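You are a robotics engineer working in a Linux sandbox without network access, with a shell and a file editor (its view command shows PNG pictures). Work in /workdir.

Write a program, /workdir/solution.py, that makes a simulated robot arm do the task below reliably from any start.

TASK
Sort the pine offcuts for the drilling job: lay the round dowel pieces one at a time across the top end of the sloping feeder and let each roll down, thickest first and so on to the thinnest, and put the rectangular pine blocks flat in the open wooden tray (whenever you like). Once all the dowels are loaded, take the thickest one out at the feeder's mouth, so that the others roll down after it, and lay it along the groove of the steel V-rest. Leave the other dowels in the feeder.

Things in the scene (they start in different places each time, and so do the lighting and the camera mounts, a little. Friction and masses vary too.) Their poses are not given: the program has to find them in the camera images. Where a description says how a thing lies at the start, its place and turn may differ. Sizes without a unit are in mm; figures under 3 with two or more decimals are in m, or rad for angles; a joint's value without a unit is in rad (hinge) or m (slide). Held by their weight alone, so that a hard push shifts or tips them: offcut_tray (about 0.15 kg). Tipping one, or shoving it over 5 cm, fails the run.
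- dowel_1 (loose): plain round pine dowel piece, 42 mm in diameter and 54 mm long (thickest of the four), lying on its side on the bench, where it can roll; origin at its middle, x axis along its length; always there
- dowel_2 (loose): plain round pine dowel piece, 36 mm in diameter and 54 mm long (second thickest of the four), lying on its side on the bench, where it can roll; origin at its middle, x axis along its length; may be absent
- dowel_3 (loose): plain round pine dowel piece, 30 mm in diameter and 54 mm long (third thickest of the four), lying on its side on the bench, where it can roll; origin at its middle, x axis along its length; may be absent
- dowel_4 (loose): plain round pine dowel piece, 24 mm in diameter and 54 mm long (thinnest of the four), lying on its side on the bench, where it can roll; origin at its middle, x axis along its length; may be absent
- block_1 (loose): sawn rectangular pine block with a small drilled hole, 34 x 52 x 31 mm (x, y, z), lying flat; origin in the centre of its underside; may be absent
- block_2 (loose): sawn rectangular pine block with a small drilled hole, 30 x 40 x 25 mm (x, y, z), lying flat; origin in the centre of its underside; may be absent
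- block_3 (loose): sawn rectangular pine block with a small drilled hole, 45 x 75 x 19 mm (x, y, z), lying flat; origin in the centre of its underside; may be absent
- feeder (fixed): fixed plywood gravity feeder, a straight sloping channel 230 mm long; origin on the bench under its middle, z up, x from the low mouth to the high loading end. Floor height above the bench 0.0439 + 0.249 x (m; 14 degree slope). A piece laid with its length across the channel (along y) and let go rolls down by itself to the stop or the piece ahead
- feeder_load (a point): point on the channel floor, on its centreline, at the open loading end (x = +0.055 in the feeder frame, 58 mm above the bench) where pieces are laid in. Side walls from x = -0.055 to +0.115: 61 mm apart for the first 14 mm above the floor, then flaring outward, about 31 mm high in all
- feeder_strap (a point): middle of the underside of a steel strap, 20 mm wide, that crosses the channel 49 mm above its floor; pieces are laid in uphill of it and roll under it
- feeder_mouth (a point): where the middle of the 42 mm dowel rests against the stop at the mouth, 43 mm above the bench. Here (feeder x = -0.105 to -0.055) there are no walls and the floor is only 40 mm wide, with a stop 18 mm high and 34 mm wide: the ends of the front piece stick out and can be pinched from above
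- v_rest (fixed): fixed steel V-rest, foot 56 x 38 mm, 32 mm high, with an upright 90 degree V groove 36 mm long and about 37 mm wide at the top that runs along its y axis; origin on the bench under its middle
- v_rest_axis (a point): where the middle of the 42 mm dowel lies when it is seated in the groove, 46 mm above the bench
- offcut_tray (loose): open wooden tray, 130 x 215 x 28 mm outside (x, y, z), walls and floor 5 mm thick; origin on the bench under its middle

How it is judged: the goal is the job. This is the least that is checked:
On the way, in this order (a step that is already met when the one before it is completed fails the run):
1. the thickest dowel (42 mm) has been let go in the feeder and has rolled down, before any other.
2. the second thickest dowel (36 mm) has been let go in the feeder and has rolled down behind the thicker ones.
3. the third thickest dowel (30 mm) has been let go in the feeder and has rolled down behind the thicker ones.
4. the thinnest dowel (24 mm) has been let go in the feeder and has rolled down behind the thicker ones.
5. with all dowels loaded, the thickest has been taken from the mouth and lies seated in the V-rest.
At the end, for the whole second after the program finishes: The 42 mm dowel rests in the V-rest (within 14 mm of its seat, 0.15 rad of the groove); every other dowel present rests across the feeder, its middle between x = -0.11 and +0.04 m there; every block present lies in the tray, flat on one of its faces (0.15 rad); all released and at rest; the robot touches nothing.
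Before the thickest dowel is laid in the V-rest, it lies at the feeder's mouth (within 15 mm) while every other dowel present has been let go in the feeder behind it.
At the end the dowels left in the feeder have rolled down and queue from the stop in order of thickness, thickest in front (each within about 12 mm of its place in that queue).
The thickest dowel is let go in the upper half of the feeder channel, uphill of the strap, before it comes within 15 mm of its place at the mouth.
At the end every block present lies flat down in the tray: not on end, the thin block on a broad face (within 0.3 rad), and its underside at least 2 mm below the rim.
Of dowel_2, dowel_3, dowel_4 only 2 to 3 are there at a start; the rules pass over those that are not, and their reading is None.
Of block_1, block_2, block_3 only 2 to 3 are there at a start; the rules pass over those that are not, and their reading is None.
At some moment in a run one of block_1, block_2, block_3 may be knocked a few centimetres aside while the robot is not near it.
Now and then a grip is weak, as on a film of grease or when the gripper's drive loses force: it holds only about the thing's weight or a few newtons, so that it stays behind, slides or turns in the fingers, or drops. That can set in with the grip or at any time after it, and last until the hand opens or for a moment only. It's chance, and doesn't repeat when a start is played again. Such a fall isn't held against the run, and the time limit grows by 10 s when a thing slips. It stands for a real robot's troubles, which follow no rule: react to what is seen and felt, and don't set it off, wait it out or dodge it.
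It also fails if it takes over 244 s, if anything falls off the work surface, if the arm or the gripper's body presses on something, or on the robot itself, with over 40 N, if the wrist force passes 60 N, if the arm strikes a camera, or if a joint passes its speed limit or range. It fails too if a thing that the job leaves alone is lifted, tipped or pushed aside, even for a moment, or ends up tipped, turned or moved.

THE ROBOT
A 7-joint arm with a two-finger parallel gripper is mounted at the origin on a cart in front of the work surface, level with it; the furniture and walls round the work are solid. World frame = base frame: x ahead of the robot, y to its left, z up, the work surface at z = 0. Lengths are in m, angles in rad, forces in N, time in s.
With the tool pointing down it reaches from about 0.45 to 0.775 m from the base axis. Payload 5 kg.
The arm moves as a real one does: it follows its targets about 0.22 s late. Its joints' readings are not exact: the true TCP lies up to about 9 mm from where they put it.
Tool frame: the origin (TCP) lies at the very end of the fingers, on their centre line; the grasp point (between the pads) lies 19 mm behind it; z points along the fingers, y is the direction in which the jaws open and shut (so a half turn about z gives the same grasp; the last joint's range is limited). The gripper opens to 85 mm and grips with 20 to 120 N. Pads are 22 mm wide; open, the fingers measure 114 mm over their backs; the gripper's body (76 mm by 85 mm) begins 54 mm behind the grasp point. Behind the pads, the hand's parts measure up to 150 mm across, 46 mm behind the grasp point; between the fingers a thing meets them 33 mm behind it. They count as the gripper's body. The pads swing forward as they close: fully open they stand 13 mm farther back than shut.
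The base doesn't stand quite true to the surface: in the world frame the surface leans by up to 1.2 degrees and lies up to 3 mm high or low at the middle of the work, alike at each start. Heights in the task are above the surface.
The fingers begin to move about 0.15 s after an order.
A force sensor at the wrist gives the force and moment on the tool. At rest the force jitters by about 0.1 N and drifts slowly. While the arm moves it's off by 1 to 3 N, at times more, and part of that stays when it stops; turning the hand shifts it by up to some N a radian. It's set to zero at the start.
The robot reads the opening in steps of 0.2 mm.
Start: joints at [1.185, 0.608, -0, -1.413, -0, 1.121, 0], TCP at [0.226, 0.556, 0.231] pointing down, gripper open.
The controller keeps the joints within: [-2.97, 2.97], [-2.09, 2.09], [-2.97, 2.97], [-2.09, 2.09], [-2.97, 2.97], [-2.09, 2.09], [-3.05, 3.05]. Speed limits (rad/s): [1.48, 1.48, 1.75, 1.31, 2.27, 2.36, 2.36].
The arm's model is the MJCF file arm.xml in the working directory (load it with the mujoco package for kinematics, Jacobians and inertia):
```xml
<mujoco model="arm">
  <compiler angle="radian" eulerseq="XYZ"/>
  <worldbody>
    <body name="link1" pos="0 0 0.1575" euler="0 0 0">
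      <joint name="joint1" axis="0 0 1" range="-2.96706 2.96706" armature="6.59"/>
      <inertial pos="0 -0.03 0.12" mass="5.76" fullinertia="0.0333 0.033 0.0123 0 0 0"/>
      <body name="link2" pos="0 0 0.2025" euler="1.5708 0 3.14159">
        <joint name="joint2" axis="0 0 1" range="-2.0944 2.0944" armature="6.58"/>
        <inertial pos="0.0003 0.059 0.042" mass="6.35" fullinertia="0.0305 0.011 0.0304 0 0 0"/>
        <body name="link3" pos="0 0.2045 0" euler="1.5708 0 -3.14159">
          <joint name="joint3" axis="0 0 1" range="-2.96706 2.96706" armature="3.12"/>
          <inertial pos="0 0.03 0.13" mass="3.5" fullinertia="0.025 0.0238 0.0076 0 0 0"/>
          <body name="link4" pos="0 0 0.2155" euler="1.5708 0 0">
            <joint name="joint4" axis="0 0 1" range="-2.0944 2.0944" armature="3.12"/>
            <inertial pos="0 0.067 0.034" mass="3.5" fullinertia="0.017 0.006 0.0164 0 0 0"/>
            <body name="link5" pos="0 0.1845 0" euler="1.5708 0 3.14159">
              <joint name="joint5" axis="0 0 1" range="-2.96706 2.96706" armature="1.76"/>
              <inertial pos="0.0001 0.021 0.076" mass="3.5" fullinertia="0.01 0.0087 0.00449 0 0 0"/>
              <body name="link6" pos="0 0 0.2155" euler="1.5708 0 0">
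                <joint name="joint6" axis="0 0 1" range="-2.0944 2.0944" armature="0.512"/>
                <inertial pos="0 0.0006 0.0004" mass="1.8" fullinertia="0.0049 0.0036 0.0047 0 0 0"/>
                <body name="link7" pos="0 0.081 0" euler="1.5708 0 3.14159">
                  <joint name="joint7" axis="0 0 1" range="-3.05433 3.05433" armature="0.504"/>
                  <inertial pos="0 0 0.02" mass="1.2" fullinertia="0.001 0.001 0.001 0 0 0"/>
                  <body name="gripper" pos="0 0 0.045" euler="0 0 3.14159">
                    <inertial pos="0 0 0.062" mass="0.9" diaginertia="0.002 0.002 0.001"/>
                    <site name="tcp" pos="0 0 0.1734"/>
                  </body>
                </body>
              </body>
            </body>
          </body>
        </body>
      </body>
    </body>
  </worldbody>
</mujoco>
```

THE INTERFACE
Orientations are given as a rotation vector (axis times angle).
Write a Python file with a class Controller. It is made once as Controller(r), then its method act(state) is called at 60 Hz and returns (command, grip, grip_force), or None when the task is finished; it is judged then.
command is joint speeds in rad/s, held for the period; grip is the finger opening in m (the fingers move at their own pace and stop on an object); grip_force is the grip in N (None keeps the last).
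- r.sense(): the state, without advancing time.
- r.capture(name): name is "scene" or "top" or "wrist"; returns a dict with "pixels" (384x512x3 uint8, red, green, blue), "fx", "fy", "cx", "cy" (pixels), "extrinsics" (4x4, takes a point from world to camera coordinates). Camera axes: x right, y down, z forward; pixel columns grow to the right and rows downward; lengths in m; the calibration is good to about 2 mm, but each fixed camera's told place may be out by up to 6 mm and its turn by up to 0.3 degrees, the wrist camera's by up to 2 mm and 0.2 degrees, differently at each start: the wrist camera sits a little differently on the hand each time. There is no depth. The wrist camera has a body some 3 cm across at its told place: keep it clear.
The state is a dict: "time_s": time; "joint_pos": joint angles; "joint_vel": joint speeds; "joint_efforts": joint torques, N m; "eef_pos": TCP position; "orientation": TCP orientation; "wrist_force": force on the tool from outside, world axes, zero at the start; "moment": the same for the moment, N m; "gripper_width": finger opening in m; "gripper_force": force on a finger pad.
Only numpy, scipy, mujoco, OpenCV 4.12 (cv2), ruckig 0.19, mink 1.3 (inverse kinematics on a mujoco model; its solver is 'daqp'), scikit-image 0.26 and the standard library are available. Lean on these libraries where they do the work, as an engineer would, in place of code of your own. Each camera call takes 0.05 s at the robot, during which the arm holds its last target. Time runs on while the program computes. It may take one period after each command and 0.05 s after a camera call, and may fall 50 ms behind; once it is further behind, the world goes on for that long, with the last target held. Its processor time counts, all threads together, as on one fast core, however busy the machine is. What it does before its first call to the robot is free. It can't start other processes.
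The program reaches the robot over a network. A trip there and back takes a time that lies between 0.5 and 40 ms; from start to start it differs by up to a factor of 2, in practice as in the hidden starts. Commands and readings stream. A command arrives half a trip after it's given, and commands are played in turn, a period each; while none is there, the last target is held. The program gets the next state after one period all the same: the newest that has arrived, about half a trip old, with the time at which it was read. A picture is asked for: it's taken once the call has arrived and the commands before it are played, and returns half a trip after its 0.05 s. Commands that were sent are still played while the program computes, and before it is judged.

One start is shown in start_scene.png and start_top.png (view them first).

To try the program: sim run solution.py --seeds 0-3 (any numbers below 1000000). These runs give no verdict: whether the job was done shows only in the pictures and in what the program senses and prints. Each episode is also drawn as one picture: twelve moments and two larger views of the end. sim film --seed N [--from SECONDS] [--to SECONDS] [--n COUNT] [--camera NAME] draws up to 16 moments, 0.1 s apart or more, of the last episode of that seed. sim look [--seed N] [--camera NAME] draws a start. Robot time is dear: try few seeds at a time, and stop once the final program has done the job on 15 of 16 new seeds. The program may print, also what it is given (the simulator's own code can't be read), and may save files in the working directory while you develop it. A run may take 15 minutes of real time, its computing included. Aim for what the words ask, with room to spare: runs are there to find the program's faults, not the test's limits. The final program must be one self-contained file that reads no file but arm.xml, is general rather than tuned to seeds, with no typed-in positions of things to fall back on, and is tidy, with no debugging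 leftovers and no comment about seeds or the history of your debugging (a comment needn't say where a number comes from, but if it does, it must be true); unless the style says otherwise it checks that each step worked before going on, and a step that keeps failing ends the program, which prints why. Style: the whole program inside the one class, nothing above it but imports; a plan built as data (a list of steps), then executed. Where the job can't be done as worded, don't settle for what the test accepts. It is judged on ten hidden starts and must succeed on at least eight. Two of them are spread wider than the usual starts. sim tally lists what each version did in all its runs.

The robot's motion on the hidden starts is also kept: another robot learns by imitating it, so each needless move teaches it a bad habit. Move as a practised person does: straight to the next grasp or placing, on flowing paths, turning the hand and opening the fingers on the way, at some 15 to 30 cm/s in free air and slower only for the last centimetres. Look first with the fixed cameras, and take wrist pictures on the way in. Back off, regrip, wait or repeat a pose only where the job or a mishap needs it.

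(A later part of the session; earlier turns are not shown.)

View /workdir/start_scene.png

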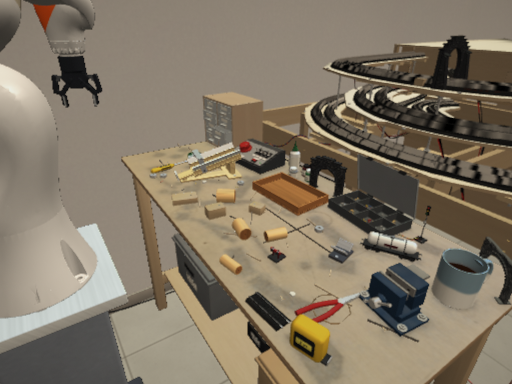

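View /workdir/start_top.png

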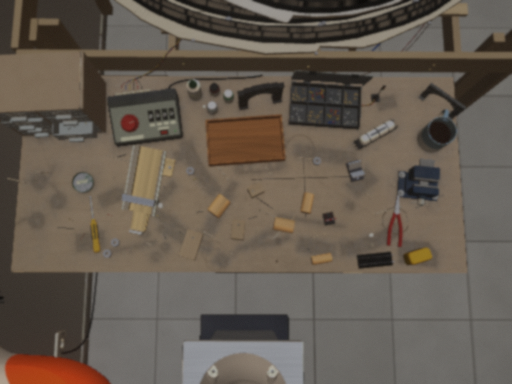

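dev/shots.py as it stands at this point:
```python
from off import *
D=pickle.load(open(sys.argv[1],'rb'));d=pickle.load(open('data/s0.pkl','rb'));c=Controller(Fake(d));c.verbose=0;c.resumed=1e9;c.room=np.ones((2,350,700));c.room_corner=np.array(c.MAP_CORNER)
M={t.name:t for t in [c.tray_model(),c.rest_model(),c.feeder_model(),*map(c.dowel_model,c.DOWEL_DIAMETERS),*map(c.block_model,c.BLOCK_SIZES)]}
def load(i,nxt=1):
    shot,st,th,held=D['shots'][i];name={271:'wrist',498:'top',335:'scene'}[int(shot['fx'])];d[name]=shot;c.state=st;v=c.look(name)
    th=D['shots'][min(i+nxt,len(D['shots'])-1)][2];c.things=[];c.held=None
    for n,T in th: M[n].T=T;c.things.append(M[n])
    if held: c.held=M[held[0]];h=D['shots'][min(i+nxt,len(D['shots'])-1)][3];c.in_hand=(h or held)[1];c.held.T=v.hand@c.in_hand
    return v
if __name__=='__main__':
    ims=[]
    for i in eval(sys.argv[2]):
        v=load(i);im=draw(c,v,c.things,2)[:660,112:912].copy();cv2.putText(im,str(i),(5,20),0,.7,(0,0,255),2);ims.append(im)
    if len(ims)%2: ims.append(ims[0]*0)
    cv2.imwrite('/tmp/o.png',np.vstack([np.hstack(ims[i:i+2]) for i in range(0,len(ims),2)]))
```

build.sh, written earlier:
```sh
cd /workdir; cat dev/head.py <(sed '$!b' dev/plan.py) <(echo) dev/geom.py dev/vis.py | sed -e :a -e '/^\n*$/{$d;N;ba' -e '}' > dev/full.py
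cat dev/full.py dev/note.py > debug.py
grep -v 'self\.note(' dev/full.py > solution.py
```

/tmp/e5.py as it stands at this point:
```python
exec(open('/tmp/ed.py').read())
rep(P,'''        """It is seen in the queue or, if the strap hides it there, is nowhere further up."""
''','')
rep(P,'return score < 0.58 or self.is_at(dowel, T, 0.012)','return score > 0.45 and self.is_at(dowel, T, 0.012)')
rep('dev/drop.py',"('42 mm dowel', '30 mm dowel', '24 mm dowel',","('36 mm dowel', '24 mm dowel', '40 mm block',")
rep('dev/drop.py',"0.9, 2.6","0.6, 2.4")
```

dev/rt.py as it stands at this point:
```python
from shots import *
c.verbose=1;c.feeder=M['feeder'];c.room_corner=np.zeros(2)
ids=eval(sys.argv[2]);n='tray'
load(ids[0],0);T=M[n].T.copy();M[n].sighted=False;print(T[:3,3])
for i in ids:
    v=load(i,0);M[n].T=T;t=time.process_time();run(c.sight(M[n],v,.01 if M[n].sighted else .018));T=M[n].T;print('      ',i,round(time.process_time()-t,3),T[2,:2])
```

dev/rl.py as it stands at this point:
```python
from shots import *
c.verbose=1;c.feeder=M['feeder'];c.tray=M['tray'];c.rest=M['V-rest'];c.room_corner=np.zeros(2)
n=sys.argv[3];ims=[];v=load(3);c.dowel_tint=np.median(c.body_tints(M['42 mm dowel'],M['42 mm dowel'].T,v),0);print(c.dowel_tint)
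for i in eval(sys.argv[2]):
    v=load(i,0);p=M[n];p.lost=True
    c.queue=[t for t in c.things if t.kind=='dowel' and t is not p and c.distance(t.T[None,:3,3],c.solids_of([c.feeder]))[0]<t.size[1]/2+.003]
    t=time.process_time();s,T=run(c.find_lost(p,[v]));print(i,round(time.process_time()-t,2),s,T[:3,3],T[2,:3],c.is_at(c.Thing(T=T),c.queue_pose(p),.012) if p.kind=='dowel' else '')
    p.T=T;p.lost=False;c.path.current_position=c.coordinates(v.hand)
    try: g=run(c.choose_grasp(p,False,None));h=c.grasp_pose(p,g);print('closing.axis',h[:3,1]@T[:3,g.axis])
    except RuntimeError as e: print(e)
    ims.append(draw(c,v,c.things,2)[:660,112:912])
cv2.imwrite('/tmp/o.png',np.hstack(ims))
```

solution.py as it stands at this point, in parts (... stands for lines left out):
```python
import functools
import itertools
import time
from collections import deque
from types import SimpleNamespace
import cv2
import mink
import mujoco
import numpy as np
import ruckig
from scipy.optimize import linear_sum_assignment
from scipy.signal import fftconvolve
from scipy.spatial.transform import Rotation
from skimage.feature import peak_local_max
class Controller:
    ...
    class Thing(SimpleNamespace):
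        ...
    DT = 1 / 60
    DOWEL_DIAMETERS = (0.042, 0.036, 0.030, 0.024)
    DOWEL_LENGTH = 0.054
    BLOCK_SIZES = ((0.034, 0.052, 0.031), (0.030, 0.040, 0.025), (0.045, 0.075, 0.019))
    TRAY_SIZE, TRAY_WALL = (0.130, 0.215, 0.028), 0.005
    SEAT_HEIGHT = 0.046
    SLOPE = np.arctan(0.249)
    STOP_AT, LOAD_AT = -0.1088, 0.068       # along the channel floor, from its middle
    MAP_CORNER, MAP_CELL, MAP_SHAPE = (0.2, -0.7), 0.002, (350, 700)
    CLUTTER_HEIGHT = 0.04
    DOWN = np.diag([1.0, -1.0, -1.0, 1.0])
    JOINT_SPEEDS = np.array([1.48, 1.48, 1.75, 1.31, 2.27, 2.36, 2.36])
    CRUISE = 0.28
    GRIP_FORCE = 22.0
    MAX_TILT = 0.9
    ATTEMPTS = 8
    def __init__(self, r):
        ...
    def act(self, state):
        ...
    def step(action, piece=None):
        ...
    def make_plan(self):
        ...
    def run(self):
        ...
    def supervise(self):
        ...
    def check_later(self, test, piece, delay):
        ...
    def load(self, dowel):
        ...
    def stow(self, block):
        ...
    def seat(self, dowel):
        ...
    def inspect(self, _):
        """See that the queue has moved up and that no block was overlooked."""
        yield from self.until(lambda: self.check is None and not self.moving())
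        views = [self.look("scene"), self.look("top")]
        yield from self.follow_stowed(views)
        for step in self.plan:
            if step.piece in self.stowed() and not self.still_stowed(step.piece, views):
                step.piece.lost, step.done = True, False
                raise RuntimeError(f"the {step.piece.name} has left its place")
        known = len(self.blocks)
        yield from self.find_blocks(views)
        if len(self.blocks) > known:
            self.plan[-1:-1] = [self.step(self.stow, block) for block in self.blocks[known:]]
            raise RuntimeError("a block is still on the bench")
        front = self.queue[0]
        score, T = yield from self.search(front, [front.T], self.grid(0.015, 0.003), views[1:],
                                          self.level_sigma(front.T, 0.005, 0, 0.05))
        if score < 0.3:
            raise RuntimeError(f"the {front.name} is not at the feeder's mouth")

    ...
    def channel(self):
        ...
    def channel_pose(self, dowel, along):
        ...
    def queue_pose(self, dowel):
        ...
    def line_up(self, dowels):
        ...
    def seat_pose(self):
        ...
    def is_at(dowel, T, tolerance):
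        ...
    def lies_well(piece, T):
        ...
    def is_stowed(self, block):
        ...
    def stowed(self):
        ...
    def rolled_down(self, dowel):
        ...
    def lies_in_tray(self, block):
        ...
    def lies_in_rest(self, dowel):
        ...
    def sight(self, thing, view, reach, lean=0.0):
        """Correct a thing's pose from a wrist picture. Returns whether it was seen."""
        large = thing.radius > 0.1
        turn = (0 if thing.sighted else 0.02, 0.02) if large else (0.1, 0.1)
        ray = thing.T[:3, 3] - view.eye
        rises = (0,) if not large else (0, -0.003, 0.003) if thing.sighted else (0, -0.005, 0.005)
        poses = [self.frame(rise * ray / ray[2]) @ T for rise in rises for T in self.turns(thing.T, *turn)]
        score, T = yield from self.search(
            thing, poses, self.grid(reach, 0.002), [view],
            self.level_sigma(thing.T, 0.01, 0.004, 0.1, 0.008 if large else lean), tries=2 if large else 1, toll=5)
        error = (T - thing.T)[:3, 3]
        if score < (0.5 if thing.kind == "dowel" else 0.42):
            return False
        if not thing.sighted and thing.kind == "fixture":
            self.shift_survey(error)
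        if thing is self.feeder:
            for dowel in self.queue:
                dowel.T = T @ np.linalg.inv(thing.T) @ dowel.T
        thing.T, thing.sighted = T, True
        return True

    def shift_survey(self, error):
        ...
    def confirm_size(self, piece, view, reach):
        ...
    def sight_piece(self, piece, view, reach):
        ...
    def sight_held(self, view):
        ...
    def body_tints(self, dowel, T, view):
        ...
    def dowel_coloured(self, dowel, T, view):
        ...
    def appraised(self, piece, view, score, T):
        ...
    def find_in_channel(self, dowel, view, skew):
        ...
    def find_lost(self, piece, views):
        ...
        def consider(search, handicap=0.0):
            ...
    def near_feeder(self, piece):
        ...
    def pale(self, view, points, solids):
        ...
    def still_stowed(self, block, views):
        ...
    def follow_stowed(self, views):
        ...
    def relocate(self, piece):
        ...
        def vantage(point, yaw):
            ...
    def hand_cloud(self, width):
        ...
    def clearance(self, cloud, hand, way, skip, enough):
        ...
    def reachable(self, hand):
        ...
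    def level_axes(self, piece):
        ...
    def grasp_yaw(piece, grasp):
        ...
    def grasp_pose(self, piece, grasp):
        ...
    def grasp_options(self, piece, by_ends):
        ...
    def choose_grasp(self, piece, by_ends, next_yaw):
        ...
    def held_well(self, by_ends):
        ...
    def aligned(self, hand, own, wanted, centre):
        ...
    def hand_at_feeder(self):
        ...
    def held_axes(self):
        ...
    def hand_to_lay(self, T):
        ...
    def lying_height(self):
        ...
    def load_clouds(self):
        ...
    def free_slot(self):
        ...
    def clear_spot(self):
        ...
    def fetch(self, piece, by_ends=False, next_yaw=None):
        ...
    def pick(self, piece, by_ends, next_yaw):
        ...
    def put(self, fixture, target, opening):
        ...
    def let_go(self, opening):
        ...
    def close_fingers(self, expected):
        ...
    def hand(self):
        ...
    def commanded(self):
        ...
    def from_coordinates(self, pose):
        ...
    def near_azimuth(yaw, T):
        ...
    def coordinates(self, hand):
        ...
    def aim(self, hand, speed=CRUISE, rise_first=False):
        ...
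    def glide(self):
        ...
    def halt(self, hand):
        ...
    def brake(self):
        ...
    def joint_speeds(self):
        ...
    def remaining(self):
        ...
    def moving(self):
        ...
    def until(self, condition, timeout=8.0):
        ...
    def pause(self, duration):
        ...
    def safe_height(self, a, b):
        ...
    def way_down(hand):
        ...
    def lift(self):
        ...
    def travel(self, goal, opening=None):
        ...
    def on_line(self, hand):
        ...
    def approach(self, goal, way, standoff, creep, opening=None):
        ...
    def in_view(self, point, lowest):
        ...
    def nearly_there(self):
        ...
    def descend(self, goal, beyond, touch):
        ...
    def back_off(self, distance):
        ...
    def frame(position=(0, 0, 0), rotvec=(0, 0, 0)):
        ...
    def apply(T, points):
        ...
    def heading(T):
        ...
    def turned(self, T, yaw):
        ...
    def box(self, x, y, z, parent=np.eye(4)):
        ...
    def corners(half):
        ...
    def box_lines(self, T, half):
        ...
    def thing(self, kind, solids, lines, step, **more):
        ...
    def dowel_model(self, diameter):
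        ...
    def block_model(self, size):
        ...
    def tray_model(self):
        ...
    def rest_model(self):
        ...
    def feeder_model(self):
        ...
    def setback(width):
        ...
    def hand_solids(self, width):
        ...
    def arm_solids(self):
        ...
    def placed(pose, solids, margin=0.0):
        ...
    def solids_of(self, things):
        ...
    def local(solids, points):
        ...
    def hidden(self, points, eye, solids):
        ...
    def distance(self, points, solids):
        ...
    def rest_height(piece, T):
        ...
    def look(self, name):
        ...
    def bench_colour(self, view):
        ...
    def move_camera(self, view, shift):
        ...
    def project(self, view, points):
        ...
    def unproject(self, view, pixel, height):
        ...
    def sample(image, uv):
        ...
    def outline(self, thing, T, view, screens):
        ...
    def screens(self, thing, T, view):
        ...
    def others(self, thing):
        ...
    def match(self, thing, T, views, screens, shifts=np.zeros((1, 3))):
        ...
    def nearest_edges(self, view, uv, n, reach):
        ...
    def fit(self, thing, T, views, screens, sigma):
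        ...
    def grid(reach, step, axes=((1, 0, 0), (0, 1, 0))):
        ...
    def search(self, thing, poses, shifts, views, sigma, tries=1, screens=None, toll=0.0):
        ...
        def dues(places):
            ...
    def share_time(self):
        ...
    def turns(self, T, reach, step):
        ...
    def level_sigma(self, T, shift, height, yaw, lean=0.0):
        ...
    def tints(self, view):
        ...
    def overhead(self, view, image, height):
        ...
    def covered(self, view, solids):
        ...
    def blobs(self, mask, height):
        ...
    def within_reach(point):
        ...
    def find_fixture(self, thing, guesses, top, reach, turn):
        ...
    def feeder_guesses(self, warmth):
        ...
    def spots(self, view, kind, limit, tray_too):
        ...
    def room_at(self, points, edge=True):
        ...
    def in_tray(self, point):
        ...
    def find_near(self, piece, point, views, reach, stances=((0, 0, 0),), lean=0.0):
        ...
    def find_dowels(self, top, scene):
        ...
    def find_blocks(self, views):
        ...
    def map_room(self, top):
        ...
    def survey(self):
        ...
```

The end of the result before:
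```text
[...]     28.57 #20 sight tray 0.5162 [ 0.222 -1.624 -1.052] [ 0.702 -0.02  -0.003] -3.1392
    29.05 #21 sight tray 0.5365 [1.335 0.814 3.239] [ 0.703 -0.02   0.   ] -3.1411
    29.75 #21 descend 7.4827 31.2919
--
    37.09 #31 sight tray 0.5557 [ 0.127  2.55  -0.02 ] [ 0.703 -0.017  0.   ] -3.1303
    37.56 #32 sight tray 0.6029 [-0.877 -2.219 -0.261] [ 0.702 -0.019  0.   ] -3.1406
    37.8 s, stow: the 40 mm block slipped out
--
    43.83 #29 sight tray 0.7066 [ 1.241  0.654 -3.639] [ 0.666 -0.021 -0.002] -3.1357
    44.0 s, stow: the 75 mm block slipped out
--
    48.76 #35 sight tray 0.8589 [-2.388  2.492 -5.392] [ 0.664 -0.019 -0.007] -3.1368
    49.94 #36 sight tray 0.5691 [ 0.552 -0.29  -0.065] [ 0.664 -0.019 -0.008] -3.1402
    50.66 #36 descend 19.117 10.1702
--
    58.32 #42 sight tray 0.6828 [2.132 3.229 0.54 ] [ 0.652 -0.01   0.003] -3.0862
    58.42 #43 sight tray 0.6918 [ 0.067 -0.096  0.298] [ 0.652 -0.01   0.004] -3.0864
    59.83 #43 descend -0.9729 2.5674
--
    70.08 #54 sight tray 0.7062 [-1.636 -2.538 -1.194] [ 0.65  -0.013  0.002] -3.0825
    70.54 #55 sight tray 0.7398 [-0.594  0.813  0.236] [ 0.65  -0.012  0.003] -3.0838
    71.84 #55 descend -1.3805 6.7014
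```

```bash
cd /workdir && cat > /tmp/e7.py <<'E'
exec(open('/tmp/ed.py').read())
cut(P,'        score, T = yield from self.search(\n            thing, poses, self.grid(reach, 0.002), [view],','        error = (T','''        sigma = self.level_sigma(thing.T, 0.01, 0.001 if large else 0.004, 0.1, 0.004 if large else lean)
        score, T = yield from self.search(thing, poses, self.grid(reach, 0.002), [view], sigma,
                                          tries=2 if large else 1, toll=5)
''')
E
python /tmp/e7.py; bash dev/build.sh; export OMP_NUM_THREADS=1 OPENBLAS_NUM_THREADS=1;for a in "12 29,35,36" "11 20,21,31,32" "13 42,43,54,55" "4 19,20,26,27" "5 19,20,26,27"  "7 19,20,26,27"; do set -- $a; python dev/rt.py data/r$1.pkl $2 | grep -v "^     "; done; sed -i "s/n='tray'/n=sys.argv[3] if len(sys.argv)>3 else 'tray'/" dev/rt.py; for s in 11 13 4; do python dev/rt.py data/r$s.pkl 4,5,9,10 feeder | grep -v "^     "; done; python dev/shots.py data/r11.pkl 20,21,31,32
```

View /tmp/o.png

```text
[ 0.665 -0.022  0.002]
43.73 #1 sight tray 0.7188 [ 1.393 -1.217  1.353] [ 0.666 -0.023  0.003] -3.1359
48.67 #2 sight tray 0.7566 [-0.964  1.806 -3.42 ] [ 0.665 -0.021 -0.001] -3.136
49.86 #3 sight tray 0.6502 [ 0.457 -2.389  3.572] [ 0.666 -0.024  0.003] -3.1373
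[ 0.701 -0.019 -0.002]
28.45 #1 sight tray 0.4877 [ 0.111 -1.643 -0.061] [ 0.701 -0.021 -0.002] 3.1404
28.95 #2 sight tray 0.5992 [2.076 1.034 2.628] [ 0.704 -0.019  0.001] 3.1373
36.99 #3 sight tray 0.5462 [-0.518  2.333 -0.039] [ 0.703 -0.017  0.001] -3.1307
37.48 #4 sight tray 0.6061 [-0.984 -2.196 -0.504] [ 0.702 -0.019  0.   ] -3.1403
[ 0.65  -0.014  0.003]
58.22 #1 sight tray 0.6773 [2.075 3.236 0.192] [ 0.652 -0.01   0.003] -3.0871
58.33 #2 sight tray 0.6832 [ 0.296 -0.066 -0.069] [ 0.652 -0.01   0.003] -3.0856
69.99 #3 sight tray 0.675 [-1.92  -2.726 -0.491] [ 0.65  -0.013  0.002] -3.083
70.44 #4 sight tray 0.7143 [-0.668  0.905  0.703] [ 0.649 -0.012  0.003] -3.085
[ 0.694 -0.022 -0.002]
30.11 #1 sight tray 0.6521 [1.605 4.762 1.304] [ 0.696 -0.017 -0.   ] 3.1124
30.52 #2 sight tray 0.6629 [0.142 0.125 0.435] [ 0.696 -0.017  0.   ] 3.1166
36.72 #3 sight tray 0.6598 [-0.039 -0.243 -0.024] [ 0.696 -0.018  0.   ] 3.1138
37.12 #4 sight tray 0.6782 [0.194 0.675 0.674] [ 0.696 -0.017  0.001] 3.1159
[ 0.665 -0.032 -0.001]
27.22 #1 sight tray 0.652 [ 5.557  5.862 -0.605] [ 0.671 -0.026 -0.002] 3.0845
27.62 #2 sight tray 0.7234 [-3.714  0.897  3.247] [ 0.667 -0.025  0.001] 3.0829
34.11 #3 sight tray 0.6892 [ 0.446 -0.289 -0.127] [ 0.668 -0.026  0.001] 3.0839
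34.19 #4 sight tray 0.7166 [0.109 0.411 0.025] [ 0.668 -0.025  0.001] 3.0844
[ 0.688 -0.045 -0.001]
28.51 #1 sight tray 0.6941 [ 2.208 -5.549  3.708] [ 0.69  -0.051  0.003] 3.0823
28.59 #2 sight tray 0.6917 [-0.179 -3.99  -0.167] [ 0.69  -0.055  0.003] 3.0821
34.58 #3 sight tray 0.6123 [-0.634  6.301 -0.22 ] [ 0.689 -0.048  0.003] 3.0807
34.97 #4 sight tray 0.6714 [0.077 0.679 0.435] [ 0.689 -0.048  0.003] 3.0812
[ 0.481  0.228 -0.002]
7.13 #1 sight feeder 0.5966 [2.012 9.508 3.747] [0.483 0.237 0.002] -0.1973
7.67 #2 sight feeder 0.7702 [-0.794 -1.044 -0.703] [0.482 0.236 0.001] -0.1943
13.53 #3 sight feeder 0.674 [-0.765 -4.818  0.061] [0.481 0.232 0.001] -0.1786
16.07 #4 sight feeder 0.4056 [-2.347  4.51  -3.248] [ 0.479  0.236 -0.002] -0.1895
[0.504 0.264 0.002]
8.11 #1 sight feeder 0.8228 [2.043 3.551 2.264] [0.506 0.268 0.004] -0.0941
8.56 #2 sight feeder 0.8653 [-0.533  0.752  0.034] [0.506 0.269 0.004] -0.0992
13.75 #3 sight feeder 0.7501 [ 1.103 -0.931 -3.297] [0.507 0.268 0.001] -0.097
16.10 #4 sight feeder 0.8444 [-0.78   0.359  3.781] [0.506 0.268 0.004] -0.0972
[ 0.473  0.282 -0.002]
8.18 #1 sight feeder 0.8506 [-1.468  8.798  2.387] [0.471 0.291 0.   ] 0.0366
8.62 #2 sight feeder 0.8301 [-0.036  0.593  0.37 ] [0.471 0.291 0.001] 0.0325
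14.94 #3 sight feeder 0.883 [ 0.23  -0.963  0.11 ] [0.472 0.291 0.001] 0.0344
15.31 #4 sight feeder 0.8556 [ 0.087  0.854 -0.114] [0.472 0.291 0.001] 0.0329
```

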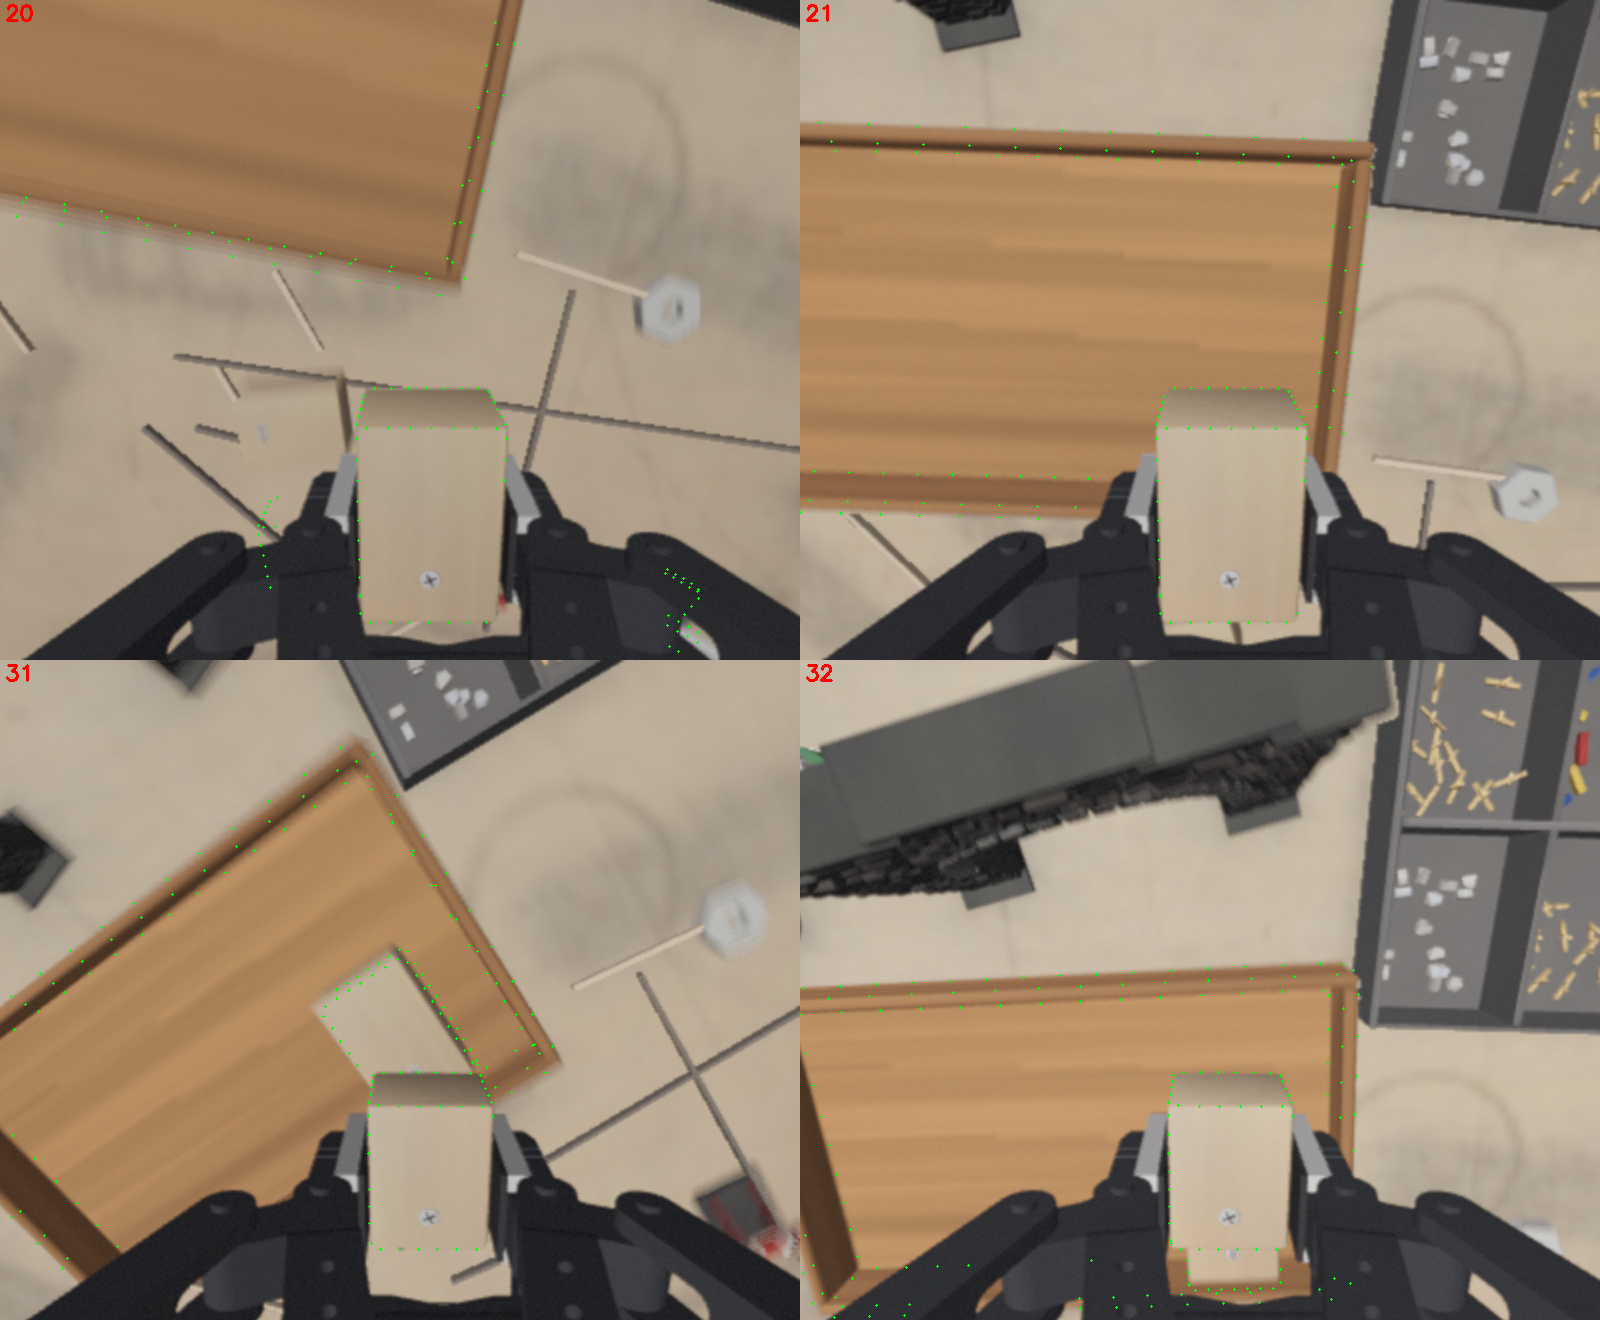

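```bash
cd /workdir && cat > /tmp/e8.py <<'E'
exec(open('/tmp/ed.py').read())
rep(P,'sigma = self.level_sigma(thing.T, 0.01, 0.001 if large else 0.004, 0.1, 0.004 if large else lean)','sigma = self.level_sigma(thing.T, *((0.0015, 0.001, 0.1, 0.004) if large else (0.01, 0.004, 0.1, lean)))')
E
python /tmp/e8.py; bash dev/build.sh; export OMP_NUM_THREADS=1 OPENBLAS_NUM_THREADS=1;for a in "12 29,35,36" "11 20,21,31,32" "13 42,43,54,55" "4 19,20,26,27" "5 19,20,26,27"  "7 19,20,26,27"; do set -- $a; python dev/rt.py data/r$1.pkl $2 | grep -v "^     "; done;  for s in 11 13 4; do python dev/rt.py data/r$s.pkl 4,5 feeder | grep -v "^     "; done
cat > /tmp/t.py <<'E'
import sys;sys.path.insert(0,'dev')
from shots import *
v=load(19,0);t=M['tray'];T=c.frame((.002,0,.0037))@t.T
sh=np.linspace(-.015,.015,16)[:,None]*np.array([0,1,0])
print(c.match(t,T,[v],[c.screens(t,T,v)],sh))
t.T=T;cv2.imwrite('/tmp/o.png',draw(c,v,[t],2))
E
python /tmp/t.py data/r7.pkl
```

View /tmp/o.png

```text
[ 0.665 -0.022  0.002]
43.73 #1 sight tray 0.711 [ 1.359 -1.173  1.344] [ 0.666 -0.023  0.003] -3.1356
48.67 #2 sight tray 0.7559 [-0.916  1.712 -3.323] [ 0.665 -0.021 -0.   ] -3.136
49.86 #3 sight tray 0.646 [ 0.417 -2.287  3.457] [ 0.666 -0.024  0.003] -3.1372
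[ 0.701 -0.019 -0.002]
28.45 #1 sight tray 0.4961 [ 0.096 -1.658 -0.076] [ 0.701 -0.021 -0.002] 3.1402
28.95 #2 sight tray 0.5999 [2.097 1.048 2.634] [ 0.704 -0.019  0.001] 3.1373
36.99 #3 sight tray 0.5478 [-0.506  2.326 -0.042] [ 0.703 -0.017  0.001] -3.1306
37.48 #4 sight tray 0.6062 [-0.986 -2.184 -0.485] [ 0.702 -0.019  0.   ] -3.1403
[ 0.65  -0.014  0.003]
58.22 #1 sight tray 0.6783 [2.064 3.278 0.212] [ 0.652 -0.01   0.003] -3.087
58.33 #2 sight tray 0.6854 [ 0.262 -0.1   -0.058] [ 0.652 -0.01   0.003] -3.0859
69.99 #3 sight tray 0.6745 [-1.88  -2.717 -0.515] [ 0.65  -0.013  0.002] -3.083
70.44 #4 sight tray 0.7141 [-0.656  0.867  0.69 ] [ 0.649 -0.012  0.003] -3.085
[ 0.694 -0.022 -0.002]
30.11 #1 sight tray 0.6535 [1.629 4.739 1.307] [ 0.696 -0.017 -0.   ] 3.1123
30.52 #2 sight tray 0.664 [0.12  0.143 0.431] [ 0.696 -0.017  0.   ] 3.1166
36.72 #3 sight tray 0.6602 [-0.038 -0.235 -0.032] [ 0.696 -0.018  0.   ] 3.1137
37.12 #4 sight tray 0.6782 [0.193 0.658 0.684] [ 0.696 -0.017  0.001] 3.1158
[ 0.665 -0.032 -0.001]
27.22 #1 sight tray 0.6518 [ 5.604  5.862 -0.662] [ 0.671 -0.026 -0.002] 3.0846
27.62 #2 sight tray 0.7209 [-0.743  0.433 -3.472] [ 0.67  -0.026 -0.005] 3.0819
34.11 #3 sight tray 0.6866 [-3.809  2.333 -0.786] [ 0.666 -0.023 -0.006] 3.084
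34.19 #4 sight tray 0.7154 [-0.073  0.47   0.106] [ 0.666 -0.023 -0.006] 3.0842
[ 0.688 -0.045 -0.001]
28.51 #1 sight tray 0.6935 [ 2.199 -5.549  3.718] [ 0.69  -0.051  0.003] 3.0822
28.59 #2 sight tray 0.692 [-0.17  -3.991 -0.175] [ 0.69  -0.055  0.003] 3.0821
34.58 #3 sight tray 0.6101 [-0.626  6.29  -0.206] [ 0.689 -0.048  0.003] 3.0808
34.97 #4 sight tray 0.6716 [0.065 0.676 0.425] [ 0.689 -0.048  0.003] 3.0812
[ 0.481  0.228 -0.002]
7.13 #1 sight feeder 0.5965 [2.011 9.509 3.746] [0.483 0.237 0.002] -0.1973
7.67 #2 sight feeder 0.7712 [-0.776 -1.084 -0.711] [0.482 0.236 0.001] -0.1943
[0.504 0.264 0.002]
8.11 #1 sight feeder 0.8205 [2.043 3.567 2.261] [0.506 0.268 0.004] -0.094
8.56 #2 sight feeder 0.8652 [-0.524  0.725  0.038] [0.506 0.269 0.004] -0.0992
[ 0.473  0.282 -0.002]
8.18 #1 sight feeder 0.8498 [-1.473  8.777  2.392] [0.471 0.291 0.   ] 0.0366
8.62 #2 sight feeder 0.83 [-0.036  0.58   0.353] [0.471 0.291 0.001] 0.0324
[0.825 0.827 0.852 0.841 0.839 0.842 0.831 0.816 0.814 0.781 0.739 0.712 0.661 0.615 0.57  0.529]
```

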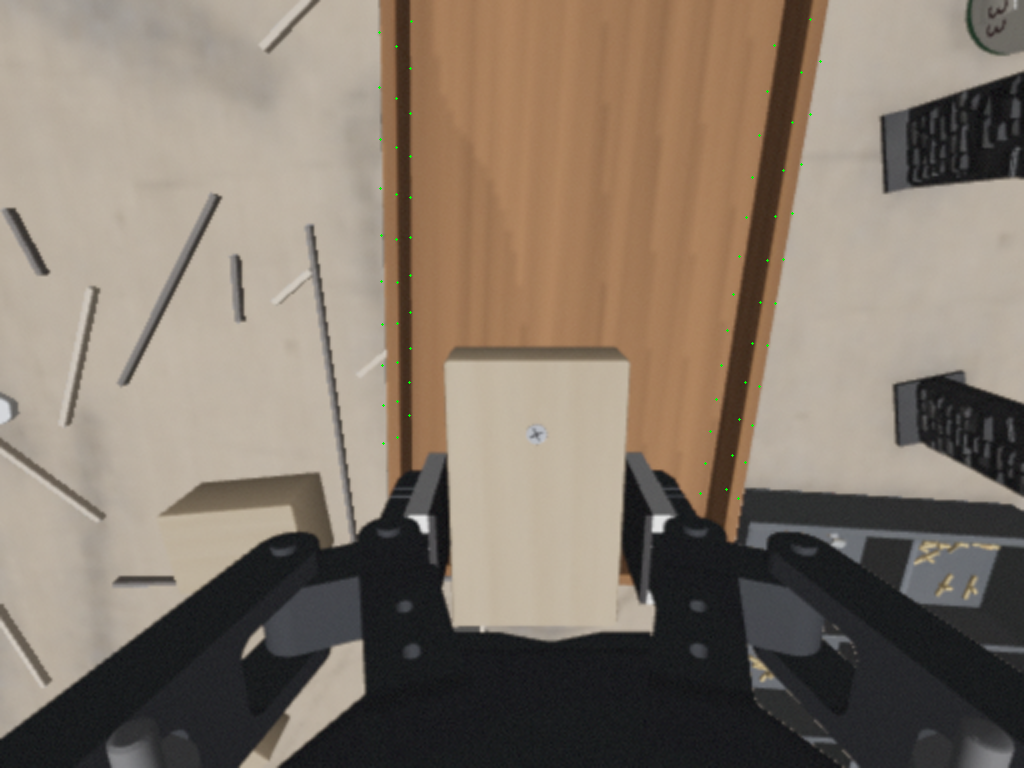

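```bash
cd /workdir && cat > /tmp/e9.py <<'E'
exec(open('/tmp/ed.py').read())
cut(P,'        large = thing.radius > 0.1\n','        error = (T','''        if thing.radius < 0.1:
            poses, shifts = self.turns(thing.T, 0.1, 0.1), self.grid(reach, 0.002)
            sigma, tries = self.level_sigma(thing.T, 0.01, 0.004, 0.1, lean), 1
        else:
            # A partial view of the tray leaves its distance open: keep it near the bench's level.
            level = self.bench_height + 0.002 if thing is self.tray else thing.T[2, 3]
            spread = 0.003 if thing.sighted or thing is self.tray else 0.005
            ray = thing.T[:3, 3] - view.eye
            poses = [self.frame((level + rise - thing.T[2, 3]) * ray / ray[2]) @ T for rise in (0, -spread, spread)
                     for T in self.turns(thing.T, 0 if thing.sighted else 0.02, 0.02)]
            shifts = self.grid(reach, 0.002, thing.T[:3, :2].T)
            sigma, tries = self.level_sigma(thing.T, 0.002, 0.001, 0.1, 0.005), 2
        score, T = yield from self.search(thing, poses, shifts, [view], sigma, tries, toll=5)
''')
rep(P,'if not thing.sighted and thing.kind == "fixture":','if not thing.sighted and thing in (self.feeder, self.rest):')
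rep('dev/rt.py',"c.feeder=M['feeder'];","c.feeder=M['feeder'];c.tray=M['tray'];c.rest=M['V-rest'];")
rep('dev/rt.py',"M[n].sighted=False;","M[n].sighted=False;c.bench_height=T[2,3];")
E
python /tmp/e9.py; bash dev/build.sh; export OMP_NUM_THREADS=1 OPENBLAS_NUM_THREADS=1;for a in "12 29,35,36" "11 20,21,31,32" "13 42,43,54,55" "4 19,20,26,27" "5 19,20,26,27" "6 24,25,31,32" "7 19,20,26,27"; do set -- $a; python dev/rt.py data/r$1.pkl $2 | grep -v "^     "; done;  for s in 11 13 4; do python dev/rt.py data/r$s.pkl 4,5 feeder | grep -v "^     "; done
```

```text
[ 0.665 -0.022  0.002]
43.73 #1 sight tray 0.7406 [ 1.571 -1.304  1.772] [ 0.666 -0.023  0.003] -3.1367
48.67 #2 sight tray 0.7503 [-0.991  1.672 -3.206] [ 0.665 -0.022  0.   ] -3.1364
49.86 #3 sight tray 0.6506 [ 0.428 -2.36   3.274] [ 0.666 -0.024  0.003] -3.1386
[ 0.701 -0.019 -0.002]
28.45 #1 sight tray 0.5023 [ 0.353 -1.589 -1.066] [ 0.702 -0.02  -0.003] -3.1383
28.95 #2 sight tray 0.5322 [1.181 0.762 3.223] [ 0.703 -0.02   0.   ] -3.1404
36.99 #3 sight tray 0.5553 [0.11  2.562 0.082] [ 0.703 -0.017  0.   ] -3.1296
37.48 #4 sight tray 0.6189 [-0.939 -2.203 -0.388] [ 0.702 -0.019  0.   ] -3.1406
[ 0.65  -0.014  0.003]
58.22 #1 sight tray 0.6645 [1.737 3.404 1.273] [ 0.651 -0.01   0.004] -3.0887
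58.33 #2 sight tray 0.6782 [ 0.216 -0.108  0.042] [ 0.652 -0.01   0.004] -3.0868
69.99 #3 sight tray 0.6813 [-1.495 -2.831 -1.824] [ 0.65  -0.013  0.002] -3.0829
70.44 #4 sight tray 0.7238 [-0.671  0.888  0.492] [ 0.649 -0.012  0.003] -3.0844
[ 0.694 -0.022 -0.002]
30.11 #1 sight tray 0.6822 [1.135 4.804 1.668] [ 0.695 -0.017  0.   ] 3.1155
30.52 #2 sight tray 0.6719 [0.607 0.107 0.203] [ 0.696 -0.017  0.   ] 3.1166
36.72 #3 sight tray 0.6658 [ 0.052 -0.248  0.049] [ 0.696 -0.018  0.   ] 3.1147
37.12 #4 sight tray 0.688 [0.15  0.717 0.516] [ 0.696 -0.017  0.001] 3.116
[ 0.665 -0.032 -0.001]
27.22 #1 sight tray 0.6566 [3.13  6.085 2.457] [ 0.669 -0.026  0.001] 3.0855
27.62 #2 sight tray 0.7195 [-1.19   0.598  0.036] [ 0.667 -0.025  0.001] 3.0837
34.11 #3 sight tray 0.693 [ 0.374 -0.251 -0.092] [ 0.668 -0.026  0.001] 3.0841
34.19 #4 sight tray 0.7148 [0.108 0.45  0.041] [ 0.668 -0.025  0.001] 3.0846
[0.704 0.008 0.001]
36.00 #1 sight tray 0.7021 [-0.156 -0.393  2.485] [0.704 0.008 0.004] -3.1175
36.12 #2 sight tray 0.6888 [-0.004  0.103  0.108] [0.704 0.008 0.004] -3.1188
43.07 #3 sight tray 0.6359 [ 0.587 -2.471  0.171] [0.704 0.006 0.004] -3.1111
43.48 #4 sight tray 0.7451 [-0.382  2.465  0.097] [0.704 0.008 0.004] -3.1134
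[ 0.688 -0.045 -0.001]
28.51 #1 sight tray 0.6971 [ 2.627 -0.022  3.248] [ 0.69  -0.045  0.003] 3.0825
28.59 #2 sight tray 0.6916 [ 0.01  -0.123 -0.043] [ 0.69  -0.045  0.002] 3.0823
34.58 #3 sight tray 0.6155 [-1.38  -3.092 -0.317] [ 0.689 -0.048  0.002] 3.0791
34.97 #4 sight tray 0.6834 [0.272 0.654 0.769] [ 0.689 -0.048  0.003] 3.0809
[ 0.481  0.228 -0.002]
7.13 #1 sight feeder 0.6046 [2.071 9.487 3.748] [0.483 0.237 0.002] -0.1976
7.67 #2 sight feeder 0.7729 [-0.758 -0.992 -0.752] [0.482 0.236 0.001] -0.1938
[0.504 0.264 0.002]
8.11 #1 sight feeder 0.831 [2.101 3.694 2.218] [0.506 0.268 0.004] -0.0938
8.56 #2 sight feeder 0.8654 [-0.541  0.722  0.107] [0.506 0.269 0.004] -0.0988
[ 0.473  0.282 -0.002]
8.18 #1 sight feeder 0.8573 [-1.453  8.903  2.374] [0.471 0.291 0.   ] 0.0367
8.62 #2 sight feeder 0.8304 [-0.04   0.555  0.393] [0.471 0.292 0.001] 0.0329
```

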